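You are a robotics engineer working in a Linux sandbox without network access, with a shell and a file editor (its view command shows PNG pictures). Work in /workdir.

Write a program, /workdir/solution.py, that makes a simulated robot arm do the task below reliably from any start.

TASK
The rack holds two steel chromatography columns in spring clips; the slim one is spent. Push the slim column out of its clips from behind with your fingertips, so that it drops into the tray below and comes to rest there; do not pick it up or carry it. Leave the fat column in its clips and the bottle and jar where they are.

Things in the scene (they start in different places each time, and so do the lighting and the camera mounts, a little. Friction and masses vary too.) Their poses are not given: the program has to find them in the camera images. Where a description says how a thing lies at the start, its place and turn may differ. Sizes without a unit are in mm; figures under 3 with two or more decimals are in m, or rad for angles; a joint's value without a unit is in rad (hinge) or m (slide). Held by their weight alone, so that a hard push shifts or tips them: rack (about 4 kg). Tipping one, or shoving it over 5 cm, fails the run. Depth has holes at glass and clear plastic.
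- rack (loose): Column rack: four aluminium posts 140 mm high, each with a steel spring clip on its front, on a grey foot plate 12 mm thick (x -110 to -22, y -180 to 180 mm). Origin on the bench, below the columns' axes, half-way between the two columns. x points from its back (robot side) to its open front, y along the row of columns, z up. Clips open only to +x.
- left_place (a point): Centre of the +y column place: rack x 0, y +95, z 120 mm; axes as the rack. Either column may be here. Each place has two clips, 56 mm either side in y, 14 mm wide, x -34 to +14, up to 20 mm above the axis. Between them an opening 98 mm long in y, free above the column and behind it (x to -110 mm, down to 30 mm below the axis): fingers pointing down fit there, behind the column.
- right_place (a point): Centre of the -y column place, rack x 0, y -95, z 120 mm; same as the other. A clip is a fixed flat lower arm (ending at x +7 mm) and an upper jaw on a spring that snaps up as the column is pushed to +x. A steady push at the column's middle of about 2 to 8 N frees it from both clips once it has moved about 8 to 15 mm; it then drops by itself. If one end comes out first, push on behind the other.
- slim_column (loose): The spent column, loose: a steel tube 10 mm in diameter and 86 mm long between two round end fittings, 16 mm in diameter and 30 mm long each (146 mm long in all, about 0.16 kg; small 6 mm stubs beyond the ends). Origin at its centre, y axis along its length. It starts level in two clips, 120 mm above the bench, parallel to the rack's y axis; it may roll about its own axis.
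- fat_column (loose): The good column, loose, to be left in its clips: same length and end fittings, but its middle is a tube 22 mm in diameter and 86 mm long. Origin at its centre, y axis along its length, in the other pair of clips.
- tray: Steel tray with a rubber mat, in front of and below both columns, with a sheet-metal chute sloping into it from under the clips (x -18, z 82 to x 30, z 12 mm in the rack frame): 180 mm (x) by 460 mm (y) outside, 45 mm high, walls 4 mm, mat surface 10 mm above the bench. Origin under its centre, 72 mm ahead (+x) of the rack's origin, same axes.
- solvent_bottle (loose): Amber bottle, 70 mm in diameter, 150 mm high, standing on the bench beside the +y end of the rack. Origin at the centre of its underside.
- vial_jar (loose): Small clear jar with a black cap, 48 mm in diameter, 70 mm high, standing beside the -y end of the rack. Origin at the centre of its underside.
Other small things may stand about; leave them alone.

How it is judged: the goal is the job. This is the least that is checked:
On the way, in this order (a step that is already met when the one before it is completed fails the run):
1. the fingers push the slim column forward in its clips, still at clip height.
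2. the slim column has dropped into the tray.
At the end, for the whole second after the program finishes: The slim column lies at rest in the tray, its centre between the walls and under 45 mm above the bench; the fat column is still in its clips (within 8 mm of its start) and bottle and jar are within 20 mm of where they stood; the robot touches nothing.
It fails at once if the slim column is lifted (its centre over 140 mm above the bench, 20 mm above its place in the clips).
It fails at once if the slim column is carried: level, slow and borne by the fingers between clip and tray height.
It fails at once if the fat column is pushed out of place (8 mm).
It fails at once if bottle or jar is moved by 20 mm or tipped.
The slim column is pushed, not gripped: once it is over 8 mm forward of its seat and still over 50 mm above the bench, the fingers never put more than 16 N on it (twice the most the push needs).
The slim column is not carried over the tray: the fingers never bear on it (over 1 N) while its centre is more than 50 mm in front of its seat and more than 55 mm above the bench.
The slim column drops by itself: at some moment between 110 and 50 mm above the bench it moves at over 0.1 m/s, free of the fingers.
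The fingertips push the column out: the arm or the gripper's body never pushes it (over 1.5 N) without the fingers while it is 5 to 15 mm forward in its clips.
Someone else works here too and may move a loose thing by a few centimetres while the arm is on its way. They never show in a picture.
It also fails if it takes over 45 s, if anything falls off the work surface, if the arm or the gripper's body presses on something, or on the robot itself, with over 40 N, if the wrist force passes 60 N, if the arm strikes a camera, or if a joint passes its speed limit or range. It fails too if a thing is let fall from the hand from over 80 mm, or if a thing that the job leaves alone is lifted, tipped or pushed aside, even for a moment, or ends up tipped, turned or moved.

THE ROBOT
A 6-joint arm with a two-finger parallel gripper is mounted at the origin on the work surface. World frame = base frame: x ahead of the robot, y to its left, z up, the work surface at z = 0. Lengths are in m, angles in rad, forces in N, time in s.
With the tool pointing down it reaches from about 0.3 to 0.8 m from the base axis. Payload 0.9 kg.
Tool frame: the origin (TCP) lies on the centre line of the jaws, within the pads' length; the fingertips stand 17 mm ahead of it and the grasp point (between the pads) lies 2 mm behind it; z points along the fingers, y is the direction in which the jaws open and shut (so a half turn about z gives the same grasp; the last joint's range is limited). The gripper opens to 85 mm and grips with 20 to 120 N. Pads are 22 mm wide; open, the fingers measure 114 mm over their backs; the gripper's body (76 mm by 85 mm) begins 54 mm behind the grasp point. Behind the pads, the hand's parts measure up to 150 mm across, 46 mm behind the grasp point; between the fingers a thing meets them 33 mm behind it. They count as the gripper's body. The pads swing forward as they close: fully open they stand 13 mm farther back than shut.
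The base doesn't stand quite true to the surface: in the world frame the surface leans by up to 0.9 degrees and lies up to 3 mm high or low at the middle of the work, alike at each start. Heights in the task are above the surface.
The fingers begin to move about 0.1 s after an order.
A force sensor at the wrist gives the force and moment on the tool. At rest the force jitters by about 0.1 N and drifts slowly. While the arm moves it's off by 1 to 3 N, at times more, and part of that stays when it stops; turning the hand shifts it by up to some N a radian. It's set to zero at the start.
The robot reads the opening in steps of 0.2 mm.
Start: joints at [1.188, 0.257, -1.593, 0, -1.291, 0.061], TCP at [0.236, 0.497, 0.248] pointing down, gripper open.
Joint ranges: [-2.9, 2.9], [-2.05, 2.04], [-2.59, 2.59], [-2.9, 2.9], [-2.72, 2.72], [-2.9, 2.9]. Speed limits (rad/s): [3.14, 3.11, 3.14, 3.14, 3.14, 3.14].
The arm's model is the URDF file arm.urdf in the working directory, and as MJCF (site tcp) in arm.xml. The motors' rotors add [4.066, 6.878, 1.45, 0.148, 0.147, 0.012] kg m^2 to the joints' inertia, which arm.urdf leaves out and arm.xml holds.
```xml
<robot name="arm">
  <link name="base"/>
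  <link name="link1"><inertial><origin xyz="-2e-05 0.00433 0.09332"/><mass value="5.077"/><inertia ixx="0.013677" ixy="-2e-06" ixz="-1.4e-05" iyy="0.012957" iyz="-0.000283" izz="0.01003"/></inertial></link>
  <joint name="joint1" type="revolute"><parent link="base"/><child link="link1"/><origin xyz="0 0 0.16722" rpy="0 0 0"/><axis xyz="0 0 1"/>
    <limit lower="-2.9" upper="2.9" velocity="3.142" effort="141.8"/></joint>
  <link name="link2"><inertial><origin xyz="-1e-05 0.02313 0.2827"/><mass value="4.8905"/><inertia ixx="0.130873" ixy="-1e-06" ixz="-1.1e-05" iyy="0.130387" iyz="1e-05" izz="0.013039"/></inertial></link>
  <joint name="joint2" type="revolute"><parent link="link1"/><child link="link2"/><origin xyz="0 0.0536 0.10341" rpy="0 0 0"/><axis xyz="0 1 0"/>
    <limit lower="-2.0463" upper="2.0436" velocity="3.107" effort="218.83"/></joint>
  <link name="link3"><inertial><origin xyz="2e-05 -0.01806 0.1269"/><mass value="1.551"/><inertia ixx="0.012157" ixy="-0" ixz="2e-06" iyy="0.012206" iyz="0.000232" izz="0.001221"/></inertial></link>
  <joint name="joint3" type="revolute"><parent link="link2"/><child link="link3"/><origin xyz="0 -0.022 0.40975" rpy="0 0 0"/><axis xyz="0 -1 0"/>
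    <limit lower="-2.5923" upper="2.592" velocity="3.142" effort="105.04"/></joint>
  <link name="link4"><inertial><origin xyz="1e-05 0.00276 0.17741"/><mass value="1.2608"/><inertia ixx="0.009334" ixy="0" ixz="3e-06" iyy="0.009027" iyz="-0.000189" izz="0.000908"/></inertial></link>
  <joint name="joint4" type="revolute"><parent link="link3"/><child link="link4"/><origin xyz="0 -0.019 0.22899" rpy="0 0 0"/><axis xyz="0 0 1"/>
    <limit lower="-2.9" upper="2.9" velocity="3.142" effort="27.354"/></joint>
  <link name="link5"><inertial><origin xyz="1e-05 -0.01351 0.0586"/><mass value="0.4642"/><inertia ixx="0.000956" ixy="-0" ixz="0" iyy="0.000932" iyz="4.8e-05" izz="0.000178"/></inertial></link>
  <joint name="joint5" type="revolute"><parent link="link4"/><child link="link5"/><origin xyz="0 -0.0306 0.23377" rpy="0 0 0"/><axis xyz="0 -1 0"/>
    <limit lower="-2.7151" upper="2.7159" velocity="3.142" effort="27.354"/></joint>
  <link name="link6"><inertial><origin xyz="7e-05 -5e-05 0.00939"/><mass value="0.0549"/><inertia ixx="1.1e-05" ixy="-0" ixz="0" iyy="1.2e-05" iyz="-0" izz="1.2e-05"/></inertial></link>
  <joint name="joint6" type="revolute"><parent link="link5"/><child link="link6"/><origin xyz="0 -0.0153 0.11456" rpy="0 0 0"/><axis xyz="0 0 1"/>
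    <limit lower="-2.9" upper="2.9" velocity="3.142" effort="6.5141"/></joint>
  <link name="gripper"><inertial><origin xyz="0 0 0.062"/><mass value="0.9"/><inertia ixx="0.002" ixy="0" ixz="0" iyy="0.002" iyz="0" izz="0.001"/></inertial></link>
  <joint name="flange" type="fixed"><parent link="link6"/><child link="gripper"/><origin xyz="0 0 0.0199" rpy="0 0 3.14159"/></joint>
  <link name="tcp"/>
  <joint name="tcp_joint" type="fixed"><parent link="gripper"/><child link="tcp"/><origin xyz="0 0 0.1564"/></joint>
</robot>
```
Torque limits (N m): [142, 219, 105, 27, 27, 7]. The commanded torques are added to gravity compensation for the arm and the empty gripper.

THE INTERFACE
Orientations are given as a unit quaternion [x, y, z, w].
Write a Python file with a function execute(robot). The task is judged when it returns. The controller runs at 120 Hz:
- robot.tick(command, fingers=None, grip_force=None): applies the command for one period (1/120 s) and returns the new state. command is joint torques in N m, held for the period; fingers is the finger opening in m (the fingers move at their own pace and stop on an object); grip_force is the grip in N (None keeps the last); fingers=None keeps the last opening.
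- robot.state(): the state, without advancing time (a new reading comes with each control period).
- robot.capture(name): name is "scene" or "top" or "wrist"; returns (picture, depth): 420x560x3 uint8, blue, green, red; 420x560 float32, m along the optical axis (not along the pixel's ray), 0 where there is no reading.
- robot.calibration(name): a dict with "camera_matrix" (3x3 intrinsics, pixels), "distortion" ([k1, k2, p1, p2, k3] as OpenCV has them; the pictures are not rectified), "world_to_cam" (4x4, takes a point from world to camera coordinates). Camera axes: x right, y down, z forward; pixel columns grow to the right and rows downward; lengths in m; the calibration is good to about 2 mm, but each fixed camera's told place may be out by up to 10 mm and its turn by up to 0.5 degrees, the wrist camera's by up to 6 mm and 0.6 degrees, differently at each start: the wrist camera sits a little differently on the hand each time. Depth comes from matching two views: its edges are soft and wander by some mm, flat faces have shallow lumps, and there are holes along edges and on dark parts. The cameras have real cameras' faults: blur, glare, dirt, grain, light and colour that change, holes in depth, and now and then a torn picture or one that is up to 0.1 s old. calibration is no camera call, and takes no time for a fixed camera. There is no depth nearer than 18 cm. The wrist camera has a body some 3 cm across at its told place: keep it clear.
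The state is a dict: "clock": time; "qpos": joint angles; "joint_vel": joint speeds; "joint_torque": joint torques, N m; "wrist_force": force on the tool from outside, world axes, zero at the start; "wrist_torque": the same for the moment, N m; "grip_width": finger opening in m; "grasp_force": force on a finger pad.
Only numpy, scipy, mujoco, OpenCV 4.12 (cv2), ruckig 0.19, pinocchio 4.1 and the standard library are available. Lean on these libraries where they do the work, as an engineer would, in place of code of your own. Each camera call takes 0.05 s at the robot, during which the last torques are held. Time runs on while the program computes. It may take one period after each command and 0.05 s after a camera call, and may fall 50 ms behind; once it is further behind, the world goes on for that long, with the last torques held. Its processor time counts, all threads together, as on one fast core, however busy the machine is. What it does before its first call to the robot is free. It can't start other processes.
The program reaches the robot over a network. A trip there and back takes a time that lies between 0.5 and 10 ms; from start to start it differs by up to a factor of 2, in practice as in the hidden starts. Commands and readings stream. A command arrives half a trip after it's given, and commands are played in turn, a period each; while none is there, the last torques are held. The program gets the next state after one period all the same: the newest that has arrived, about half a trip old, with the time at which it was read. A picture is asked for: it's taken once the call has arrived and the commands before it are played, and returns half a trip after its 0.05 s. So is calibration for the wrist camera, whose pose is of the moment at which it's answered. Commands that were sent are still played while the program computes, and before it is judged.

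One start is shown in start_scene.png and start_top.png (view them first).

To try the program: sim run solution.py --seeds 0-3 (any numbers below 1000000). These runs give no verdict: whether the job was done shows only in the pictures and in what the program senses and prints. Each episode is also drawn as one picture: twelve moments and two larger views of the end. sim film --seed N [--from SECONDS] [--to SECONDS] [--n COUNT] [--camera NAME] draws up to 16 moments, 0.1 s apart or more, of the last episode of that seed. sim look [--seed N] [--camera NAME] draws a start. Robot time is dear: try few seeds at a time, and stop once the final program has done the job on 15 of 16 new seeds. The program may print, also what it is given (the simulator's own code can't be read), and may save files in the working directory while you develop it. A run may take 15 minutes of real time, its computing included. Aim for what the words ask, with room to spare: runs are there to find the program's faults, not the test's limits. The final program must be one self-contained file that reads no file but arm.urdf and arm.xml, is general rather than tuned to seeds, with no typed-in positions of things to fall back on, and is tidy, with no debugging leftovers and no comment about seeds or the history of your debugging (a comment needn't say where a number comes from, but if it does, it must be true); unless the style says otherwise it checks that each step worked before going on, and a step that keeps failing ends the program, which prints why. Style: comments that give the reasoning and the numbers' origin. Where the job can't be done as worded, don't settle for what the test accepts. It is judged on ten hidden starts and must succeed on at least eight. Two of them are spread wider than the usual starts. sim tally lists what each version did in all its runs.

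View /workdir/start_scene.png

View /workdir/start_top.png

```bash
cd /workdir; ls -la; cat arm.xml; sim --help; nproc
```

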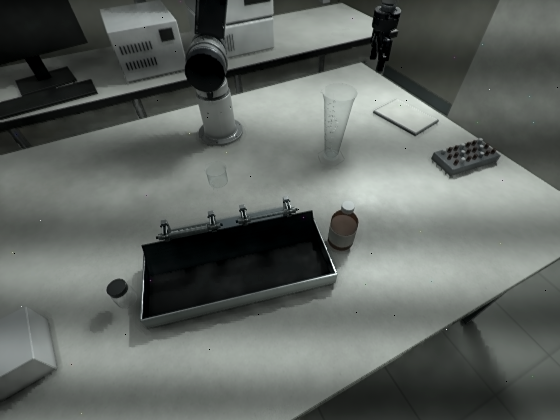

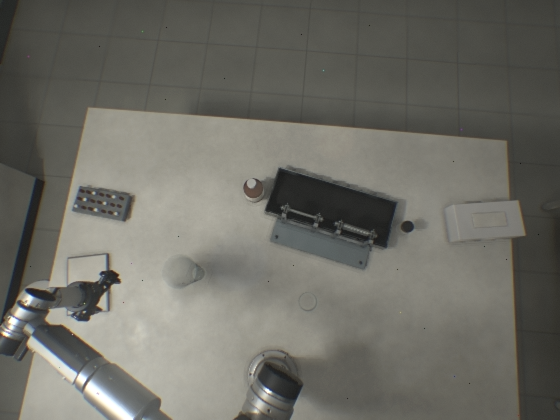

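```text
total 500
drwxr-xr-x  3 agent agent   4096 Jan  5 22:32 .
drwxr-xr-x 23 root  root    4096 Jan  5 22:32 ..
-rw-r--r--  1 agent agent   3042 Jan  1  1970 arm.urdf
-rw-r--r--  1 agent agent   2078 Jan  1  1970 arm.xml
drwxr-xr-x  2 agent agent   4096 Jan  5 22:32 pics
-rw-r--r--  1 agent agent 233846 Jan  1  1970 start_scene.png
-rw-r--r--  1 agent agent 253195 Jan  1  1970 start_top.png
<mujoco model="arm">
  <compiler angle="radian" eulerseq="XYZ"/>
  <worldbody>
    <body name="link1" pos="0 0 0.16722" euler="0 0 0">
      <joint name="joint1" axis="0 0 1" range="-2.9 2.9" armature="4.07"/>
      <inertial pos="-2e-05 0.00433 0.09332" mass="5.077" fullinertia="0.013677 0.012957 0.01003 -2e-06 -1.4e-05 -0.000283"/>
      <body name="link2" pos="0 0.0536 0.10341" euler="0 0 0">
        <joint name="joint2" axis="0 1 0" range="-2.0463 2.0436" armature="6.88"/>
        <inertial pos="-1e-05 0.02313 0.2827" mass="4.8905" fullinertia="0.130873 0.130387 0.013039 -1e-06 -1.1e-05 1e-05"/>
        <body name="link3" pos="0 -0.022 0.40975" euler="0 0 0">
          <joint name="joint3" axis="0 -1 0" range="-2.5923 2.592" armature="1.45"/>
          <inertial pos="2e-05 -0.01806 0.1269" mass="1.551" fullinertia="0.012157 0.012206 0.001221 -0 2e-06 0.000232"/>
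          <body name="link4" pos="0 -0.019 0.22899" euler="0 0 0">
            <joint name="joint4" axis="0 0 1" range="-2.9 2.9" armature="0.148"/>
            <inertial pos="1e-05 0.00276 0.17741" mass="1.2608" fullinertia="0.009334 0.009027 0.000908 0 3e-06 -0.000189"/>
            <body name="link5" pos="0 -0.0306 0.23377" euler="0 0 0">
              <joint name="joint5" axis="0 -1 0" range="-2.7151 2.7159" armature="0.147"/>
              <inertial pos="1e-05 -0.01351 0.0586" mass="0.4642" fullinertia="0.000956 0.000932 0.000178 -0 0 4.8e-05"/>
              <body name="link6" pos="0 -0.0153 0.11456" euler="0 0 0">
                <joint name="joint6" axis="0 0 1" range="-2.9 2.9" armature="0.0121"/>
                <inertial pos="7e-05 -5e-05 0.00939" mass="0.0549" fullinertia="1.1e-05 1.2e-05 1.2e-05 -0 0 -0"/>
                <body name="gripper" pos="0 0 0.0199" euler="0 0 3.14159">
                  <inertial pos="0 0 0.062" mass="0.9" diaginertia="0.002 0.002 0.001"/>
                  <site name="tcp" pos="0 0 0.1564"/>
                </body>
              </body>
            </body>
          </body>
        </body>
      </body>
    </body>
  </worldbody>
</mujoco>usage: sim [-h] {run,look,film,tally} ...

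positional arguments:
  {run,look,film,tally}

options:
  -h, --help            show this help message and exit
4
```

```bash
cd /workdir; for c in run look film tally; do sim $c --help; done; ls pics; python3 -c "import cv2,sys;print(sys.version)"; python3 -c "import matplotlib"; for s in 1 2 3; do sim look --seed $s; done
```

```text
usage: sim run [-h] [--seeds SEEDS] [--film] program

positional arguments:
  program

options:
  -h, --help     show this help message and exit
  --seeds SEEDS
  --film
usage: sim look [-h] [--seed SEED] [--camera CAMERA]

options:
  -h, --help       show this help message and exit
  --seed SEED
  --camera CAMERA
usage: sim film [-h] [--seed SEED] [--from START] [--to STOP] [--n N]
                [--camera CAMERA]

options:
  -h, --help       show this help message and exit
  --seed SEED
  --from START
  --to STOP
  --n N
  --camera CAMERA
usage: sim tally [-h] [program]

positional arguments:
  program

options:
  -h, --help  show this help message and exit
3.13.15 (main, Aug  5 2026, 12:25:43) [GCC 15.3.0]
picture: /workdir/pics/look_1.png
picture: /workdir/pics/look_2.png
picture: /workdir/pics/look_3.png
Traceback (most recent call last):
  File "<string>", line 1, in <module>
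    import matplotlib
ModuleNotFoundError: No module named 'matplotlib'
```

View /workdir/pics/look_1.png

View /workdir/pics/look_2.png

View /workdir/pics/look_3.png

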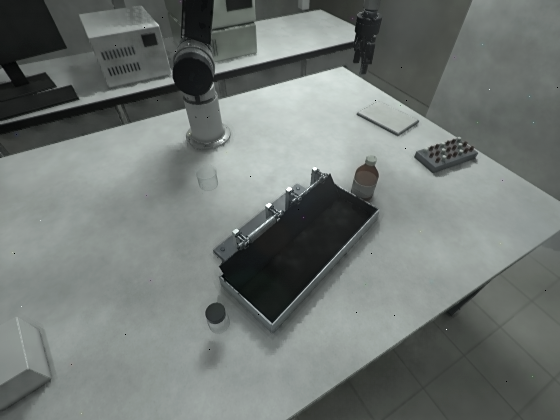

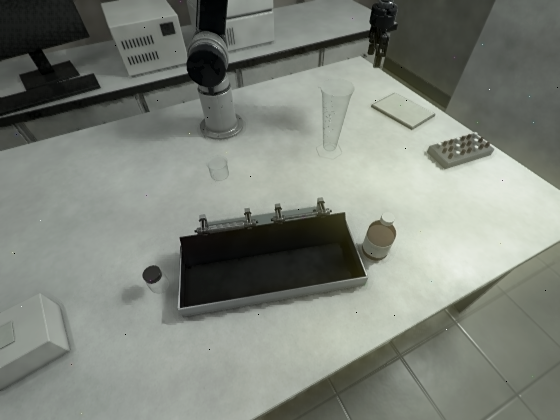

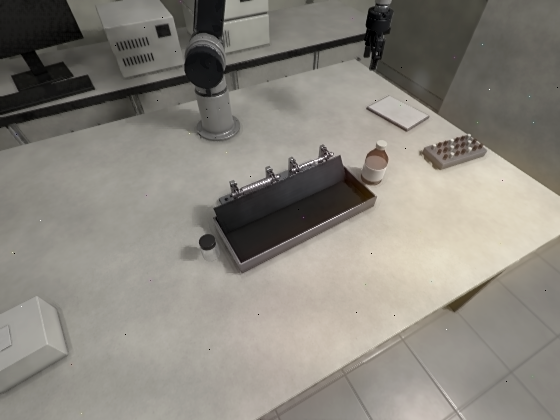

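```bash
cd /workdir; mkdir -p data; cat > probe0.py <<'E'
import numpy as np, pickle, time, os
def execute(robot):
    d={'state':robot.state()}
    for n in ('top','scene','wrist'):
        d[n]=[robot.capture(n) for _ in range(2)]; d[n+'_cal']=robot.calibration(n)
    d['state2']=robot.state()
    import zlib
    tag=zlib.crc32(d['top_cal']['world_to_cam'].tobytes() if hasattr(d['top_cal']['world_to_cam'],'tobytes') else str(d['top_cal']).encode())
    pickle.dump(d,open(f'data/p0_{tag}.pkl','wb'))
    np.set_printoptions(precision=4,suppress=True)
    print(tag,d['state'],d['state2'])
    for n in ('top','scene','wrist'): print(n,d[n+'_cal'],np.linalg.inv(d[n+'_cal']['world_to_cam']))
E
sim run probe0.py --seeds 0-3; ls data pics
```

```text
seed 0: ran (1.61 s)
  peaks (forces smoothed over 0.04 s; joint_speed as a share of its limit): {'wrist_N': 0.02, 'joint_speed': 0.0}
  printed:
    1001561805 {'clock': 0.0, 'qpos': array([ 1.1876,  0.2576, -1.5939,  0.0001, -1.2911,  0.0606]), 'joint_vel': array([ 0.0012, -0.0007, -0.0023, -0.001 , -0.0019, -0.0001]), 'joint_torque': array([  0.293 , -20.5563,  12.8611,  -0.5496,   0.0003,   0.0015]), 'wrist_force': array([0., 0., 0.]), 'wrist_torque': array([-0.    , -0.0005,  0.0003]), 'grasp_force': 0.0, 'grip_width': 0.085505} {'clock': 0.3083, 'qpos': array([ 1.1876,  0.2577, -1.5939,  0.0001, -1.2911,  0.0606]), 'joint_vel': array([ 0.0001, -0.0021, -0.0008,  0.    ,  0.0013,  0.0005]), 'joint_torque': array([  0.291 , -20.6203,  12.8756,  -0.5415,   0.0023,  -0.0008]), 'wrist_force': array([ 0.1028, -0.074 , -0.0693]), 'wrist_torque': array([-0.0008, -0.0021,  0.0047]), 'grasp_force': 0.0, 'grip_width': 0.085505}
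    top {'camera_matrix': array([[342.9737,   0.    , 283.7088],
           [  0.    , 342.5712, 212.5975],
           [  0.    ,   0.    ,   1.    ]]), 'distortion': array([-0.0529,  0.0582,  0.0001,  0.0002, -0.0191]), 'world_to_cam': array([[-0.0287, -0.9996,  0.004 ,  0.0048],
           [-0.9771,  0.0272, -0.211 ,  0.5635],
           [ 0.2108, -0.01  , -0.9775,  1.1496],
           [ 0.    ,  0.    ,  0.    ,  1.    ]])} [[-0.0287 -0.9771  0.2108  0.3084]
     [-0.9996  0.0272 -0.01    0.001 ]
     [ 0.004  -0.211  -0.9775  1.2426]
     [ 0.      0.      0.      1.    ]]
    scene {'camera_matrix': array([[305.0833,   0.    , 279.7917],
           [  0.    , 305.0833, 209.7917],
           [  0.    ,   0.    ,   1.    ]]), 'distortion': array([0., 0., 0., 0., 0.]), 'world_to_cam': array([[ 0.4594,  0.8882,  0.0046, -0.2517],
           [ 0.6968, -0.3572, -0.622 , -0.315 ],
           [-0.5508,  0.2889, -0.783 ,  1.2129],
           [ 0.    ,  0.    ,  0.    ,  1.    ]])} [[ 0.4594  0.6968 -0.5508  1.0033]
     [ 0.8882 -0.3572  0.2889 -0.2394]
     [ 0.0046 -0.622  -0.783   0.755 ]
     [ 0.      0.      0.      1.    ]]
    wrist {'camera_matrix': array([[403.7425,   0.    , 280.585 ],
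           [  0.    , 403.725 , 214.4175],
           [  0.    ,   0.    ,   1.    ]]), 'distortion': array([ 0.0055, -0.0467, -0.0002, -0.0003,  0.0321]), 'world_to_cam': array([[ 0.9036, -0.4283,  0.0001, -0.0221],
           [-0.4113, -0.8676,  0.2793,  0.4914],
           [-0.1195, -0.2524, -0.9602,  0.5307],
           [ 0.    ,  0.    ,  0.    ,  1.    ]])} [[ 0.9036 -0.4113 -0.1195  0.2855]
     [-0.4283 -0.8676 -0.2524  0.5509]
     [ 0.0001  0.2793 -0.9602  0.3723]
     [ 0.      0.      0.      1.    ]]
seed 1: ran (1.61 s)
  peaks (forces smoothed over 0.04 s; joint_speed as a share of its limit): {'wrist_N': 0.02, 'joint_speed': 0.0}
  printed:
    132366569 {'clock': 0.0, 'qpos': array([ 1.1876,  0.2577, -1.594 ,  0.0001, -1.2911,  0.0606]), 'joint_vel': array([-0.0004,  0.0005, -0.002 , -0.0001,  0.0025,  0.0019]), 'joint_torque': array([  0.2938, -20.561 ,  12.8629,  -0.5491,   0.0043,   0.0034]), 'wrist_force': array([0., 0., 0.]), 'wrist_torque': array([0.0058, 0.0038, 0.0022]), 'grasp_force': 0.0, 'grip_width': 0.085505} {'clock': 0.3083, 'qpos': array([ 1.1876,  0.2577, -1.594 ,  0.0001, -1.2911,  0.0606]), 'joint_vel': array([ 0.0009,  0.0006, -0.0009, -0.0003, -0.0015,  0.0008]), 'joint_torque': array([  0.2926, -20.6178,  12.8734,  -0.5451,   0.0019,  -0.0004]), 'wrist_force': array([ 0.0375,  0.163 , -0.0765]), 'wrist_torque': array([-0.004 , -0.0013, -0.0028]), 'grasp_force': 0.0, 'grip_width': 0.085505}
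    top {'camera_matrix': array([[342.9737,   0.    , 283.7088],
           [  0.    , 342.5712, 212.5975],
           [  0.    ,   0.    ,   1.    ]]), 'distortion': array([-0.0529,  0.0582,  0.0001,  0.0002, -0.0191]), 'world_to_cam': array([[-0.0402, -0.9992, -0.0057,  0.0318],
           [-0.9749,  0.0405, -0.2188,  0.5538],
           [ 0.2188, -0.0033, -0.9758,  1.167 ],
           [ 0.    ,  0.    ,  0.    ,  1.    ]])} [[-0.0402 -0.9749  0.2188  0.2857]
     [-0.9992  0.0405 -0.0033  0.0132]
     [-0.0057 -0.2188 -0.9758  1.2601]
     [ 0.      0.      0.      1.    ]]
    scene {'camera_matrix': array([[305.0833,   0.    , 279.7917],
           [  0.    , 305.0833, 209.7917],
           [  0.    ,   0.    ,   1.    ]]), 'distortion': array([0., 0., 0., 0., 0.]), 'world_to_cam': array([[ 0.4965,  0.868 ,  0.0094, -0.2816],
           [ 0.6613, -0.3712, -0.6518, -0.2986],
           [-0.5623,  0.3298, -0.7583,  1.1934],
           [ 0.    ,  0.    ,  0.    ,  1.    ]])} [[ 0.4965  0.6613 -0.5623  1.0083]
     [ 0.868  -0.3712  0.3298 -0.26  ]
     [ 0.0094 -0.6518 -0.7583  0.7129]
     [ 0.      0.      0.      1.    ]]
    wrist {'camera_matrix': array([[403.7425,   0.    , 280.585 ],
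           [  0.    , 403.725 , 214.4175],
           [  0.    ,   0.    ,   1.    ]]), 'distortion': array([ 0.0055, -0.0467, -0.0002, -0.0003,  0.0321]), 'world_to_cam': array([[ 0.9036, -0.4283,  0.0001, -0.0221],
           [-0.4113, -0.8676,  0.2793,  0.4914],
           [-0.1195, -0.2524, -0.9602,  0.5307],
           [ 0.    ,  0.    ,  0.    ,  1.    ]])} [[ 0.9036 -0.4113 -0.1195  0.2855]
     [-0.4283 -0.8676 -0.2524  0.5509]
     [ 0.0001  0.2793 -0.9602  0.3723]
     [ 0.      0.      0.      1.    ]]
seed 2: ran (1.61 s)
  peaks (forces smoothed over 0.04 s; joint_speed as a share of its limit): {'wrist_N': 0.02, 'joint_speed': 0.0}
  printed:
    2030565347 {'clock': 0.0, 'qpos': array([ 1.1876,  0.2577, -1.5939,  0.0001, -1.2911,  0.0606]), 'joint_vel': array([-0.0007, -0.001 ,  0.0014,  0.0008,  0.0014, -0.0018]), 'joint_torque': array([  0.293 , -20.5641,  12.861 ,  -0.5497,   0.0006,  -0.0025]), 'wrist_force': array([0., 0., 0.]), 'wrist_torque': array([-0.0001,  0.0008,  0.0006]), 'grasp_force': 0.0, 'grip_width': 0.085505} {'clock': 0.3083, 'qpos': array([ 1.1876,  0.2576, -1.594 ,  0.0001, -1.2911,  0.0606]), 'joint_vel': array([ 0.0005, -0.0008,  0.0002,  0.0007,  0.0004, -0.0018]), 'joint_torque': array([  0.2923, -20.625 ,  12.8788,  -0.5431,  -0.0006,   0.0019]), 'wrist_force': array([ 0.0392,  0.1042, -0.155 ]), 'wrist_torque': array([-0.0031, -0.0033, -0.0073]), 'grasp_force': 0.0, 'grip_width': 0.085505}
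    top {'camera_matrix': array([[342.9737,   0.    , 283.7088],
           [  0.    , 342.5712, 212.5975],
           [  0.    ,   0.    ,   1.    ]]), 'distortion': array([-0.0529,  0.0582,  0.0001,  0.0002, -0.0191]), 'world_to_cam': array([[-0.1076, -0.9942,  0.0066,  0.0521],
           [-0.9704,  0.1035, -0.2181,  0.5657],
           [ 0.2162, -0.0299, -0.9759,  1.1752],
           [ 0.    ,  0.    ,  0.    ,  1.    ]])} [[-0.1076 -0.9704  0.2162  0.3006]
     [-0.9942  0.1035 -0.0299  0.0283]
     [ 0.0066 -0.2181 -0.9759  1.27  ]
     [ 0.      0.      0.      1.    ]]
    scene {'camera_matrix': array([[305.0833,   0.    , 279.7917],
           [  0.    , 305.0833, 209.7917],
           [  0.    ,   0.    ,   1.    ]]), 'distortion': array([0., 0., 0., 0., 0.]), 'world_to_cam': array([[ 0.4433,  0.8963, -0.0115, -0.238 ],
           [ 0.6977, -0.3531, -0.6233, -0.3347],
           [-0.5627,  0.2683, -0.7819,  1.2128],
           [ 0.    ,  0.    ,  0.    ,  1.    ]])} [[ 0.4433  0.6977 -0.5627  1.0215]
     [ 0.8963 -0.3531  0.2683 -0.2302]
     [-0.0115 -0.6233 -0.7819  0.7369]
     [ 0.      0.      0.      1.    ]]
    wrist {'camera_matrix': array([[403.7425,   0.    , 280.585 ],
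           [  0.    , 403.725 , 214.4175],
           [  0.    ,   0.    ,   1.    ]]), 'distortion': array([ 0.0055, -0.0467, -0.0002, -0.0003,  0.0321]), 'world_to_cam': array([[ 0.9036, -0.4283,  0.0001, -0.0221],
           [-0.4113, -0.8676,  0.2793,  0.4914],
           [-0.1195, -0.2524, -0.9602,  0.5307],
           [ 0.    ,  0.    ,  0.    ,  1.    ]])} [[ 0.9036 -0.4113 -0.1195  0.2855]
     [-0.4283 -0.8676 -0.2524  0.5509]
     [ 0.0001  0.2793 -0.9602  0.3723]
     [ 0.      0.      0.      1.    ]]
seed 3: ran (1.61 s)
  peaks (forces smoothed over 0.04 s; joint_speed as a share of its limit): {'wrist_N': 0.02, 'joint_speed': 0.0}
  printed:
    2770229754 {'clock': 0.0, 'qpos': array([ 1.1876,  0.2577, -1.594 ,  0.0001, -1.2911,  0.0606]), 'joint_vel': array([-0.0011,  0.0012,  0.0002,  0.0013, -0.0005, -0.0012]), 'joint_torque': array([  0.29  , -20.5694,  12.8602,  -0.5456,   0.0023,  -0.0005]), 'wrist_force': array([0., 0., 0.]), 'wrist_torque': array([-0.0045,  0.0007,  0.0035]), 'grasp_force': 0.0, 'grip_width': 0.085505} {'clock': 0.3083, 'qpos': array([ 1.1876,  0.2577, -1.5939,  0.0001, -1.2911,  0.0606]), 'joint_vel': array([-0.0001,  0.0019, -0.0005, -0.001 ,  0.002 ,  0.001 ]), 'joint_torque': array([  0.2909, -20.6274,  12.8828,  -0.5456,  -0.0013,   0.0048]), 'wrist_force': array([0.1051, 0.1277, 0.0366]), 'wrist_torque': array([-0.0047, -0.0039,  0.0006]), 'grasp_force': 0.0, 'grip_width': 0.085505}
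    top {'camera_matrix': array([[342.9737,   0.    , 283.7088],
           [  0.    , 342.5712, 212.5975],
           [  0.    ,   0.    ,   1.    ]]), 'distortion': array([-0.0529,  0.0582,  0.0001,  0.0002, -0.0191]), 'world_to_cam': array([[ 0.0232, -0.9997,  0.0035,  0.0001],
           [-0.9824, -0.0235, -0.1852,  0.5432],
           [ 0.1853,  0.0009, -0.9827,  1.1903],
           [ 0.    ,  0.    ,  0.    ,  1.    ]])} [[ 0.0232 -0.9824  0.1853  0.3131]
     [-0.9997 -0.0235  0.0009  0.0117]
     [ 0.0035 -0.1852 -0.9827  1.2703]
     [ 0.      0.      0.      1.    ]]
    scene {'camera_matrix': array([[305.0833,   0.    , 279.7917],
           [  0.    , 305.0833, 209.7917],
           [  0.    ,   0.    ,   1.    ]]), 'distortion': array([0., 0., 0., 0., 0.]), 'world_to_cam': array([[ 0.4564,  0.8897, -0.0055, -0.2446],
           [ 0.6932, -0.3595, -0.6247, -0.335 ],
           [-0.5578,  0.2813, -0.7808,  1.2157],
           [ 0.    ,  0.    ,  0.    ,  1.    ]])} [[ 0.4564  0.6932 -0.5578  1.022 ]
     [ 0.8897 -0.3595  0.2813 -0.2447]
     [-0.0055 -0.6247 -0.7808  0.7386]
     [ 0.      0.      0.      1.    ]]
    wrist {'camera_matrix': array([[403.7425,   0.    , 280.585 ],
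           [  0.    , 403.725 , 214.4175],
           [  0.    ,   0.    ,   1.    ]]), 'distortion': array([ 0.0055, -0.0467, -0.0002, -0.0003,  0.0321]), 'world_to_cam': array([[ 0.9036, -0.4283,  0.0001, -0.0221],
           [-0.4113, -0.8676,  0.2793,  0.4914],
           [-0.1195, -0.2524, -0.9602,  0.5307],
           [ 0.    ,  0.    ,  0.    ,  1.    ]])} [[ 0.9036 -0.4113 -0.1195  0.2855]
     [-0.4283 -0.8676 -0.2524  0.5509]
     [ 0.0001  0.2793 -0.9602  0.3723]
     [ 0.      0.      0.      1.    ]]
4 run
data:
p0_1001561805.pkl
p0_132366569.pkl
p0_2030565347.pkl
p0_2770229754.pkl

pics:
look_1.png
look_2.png
look_3.png
```

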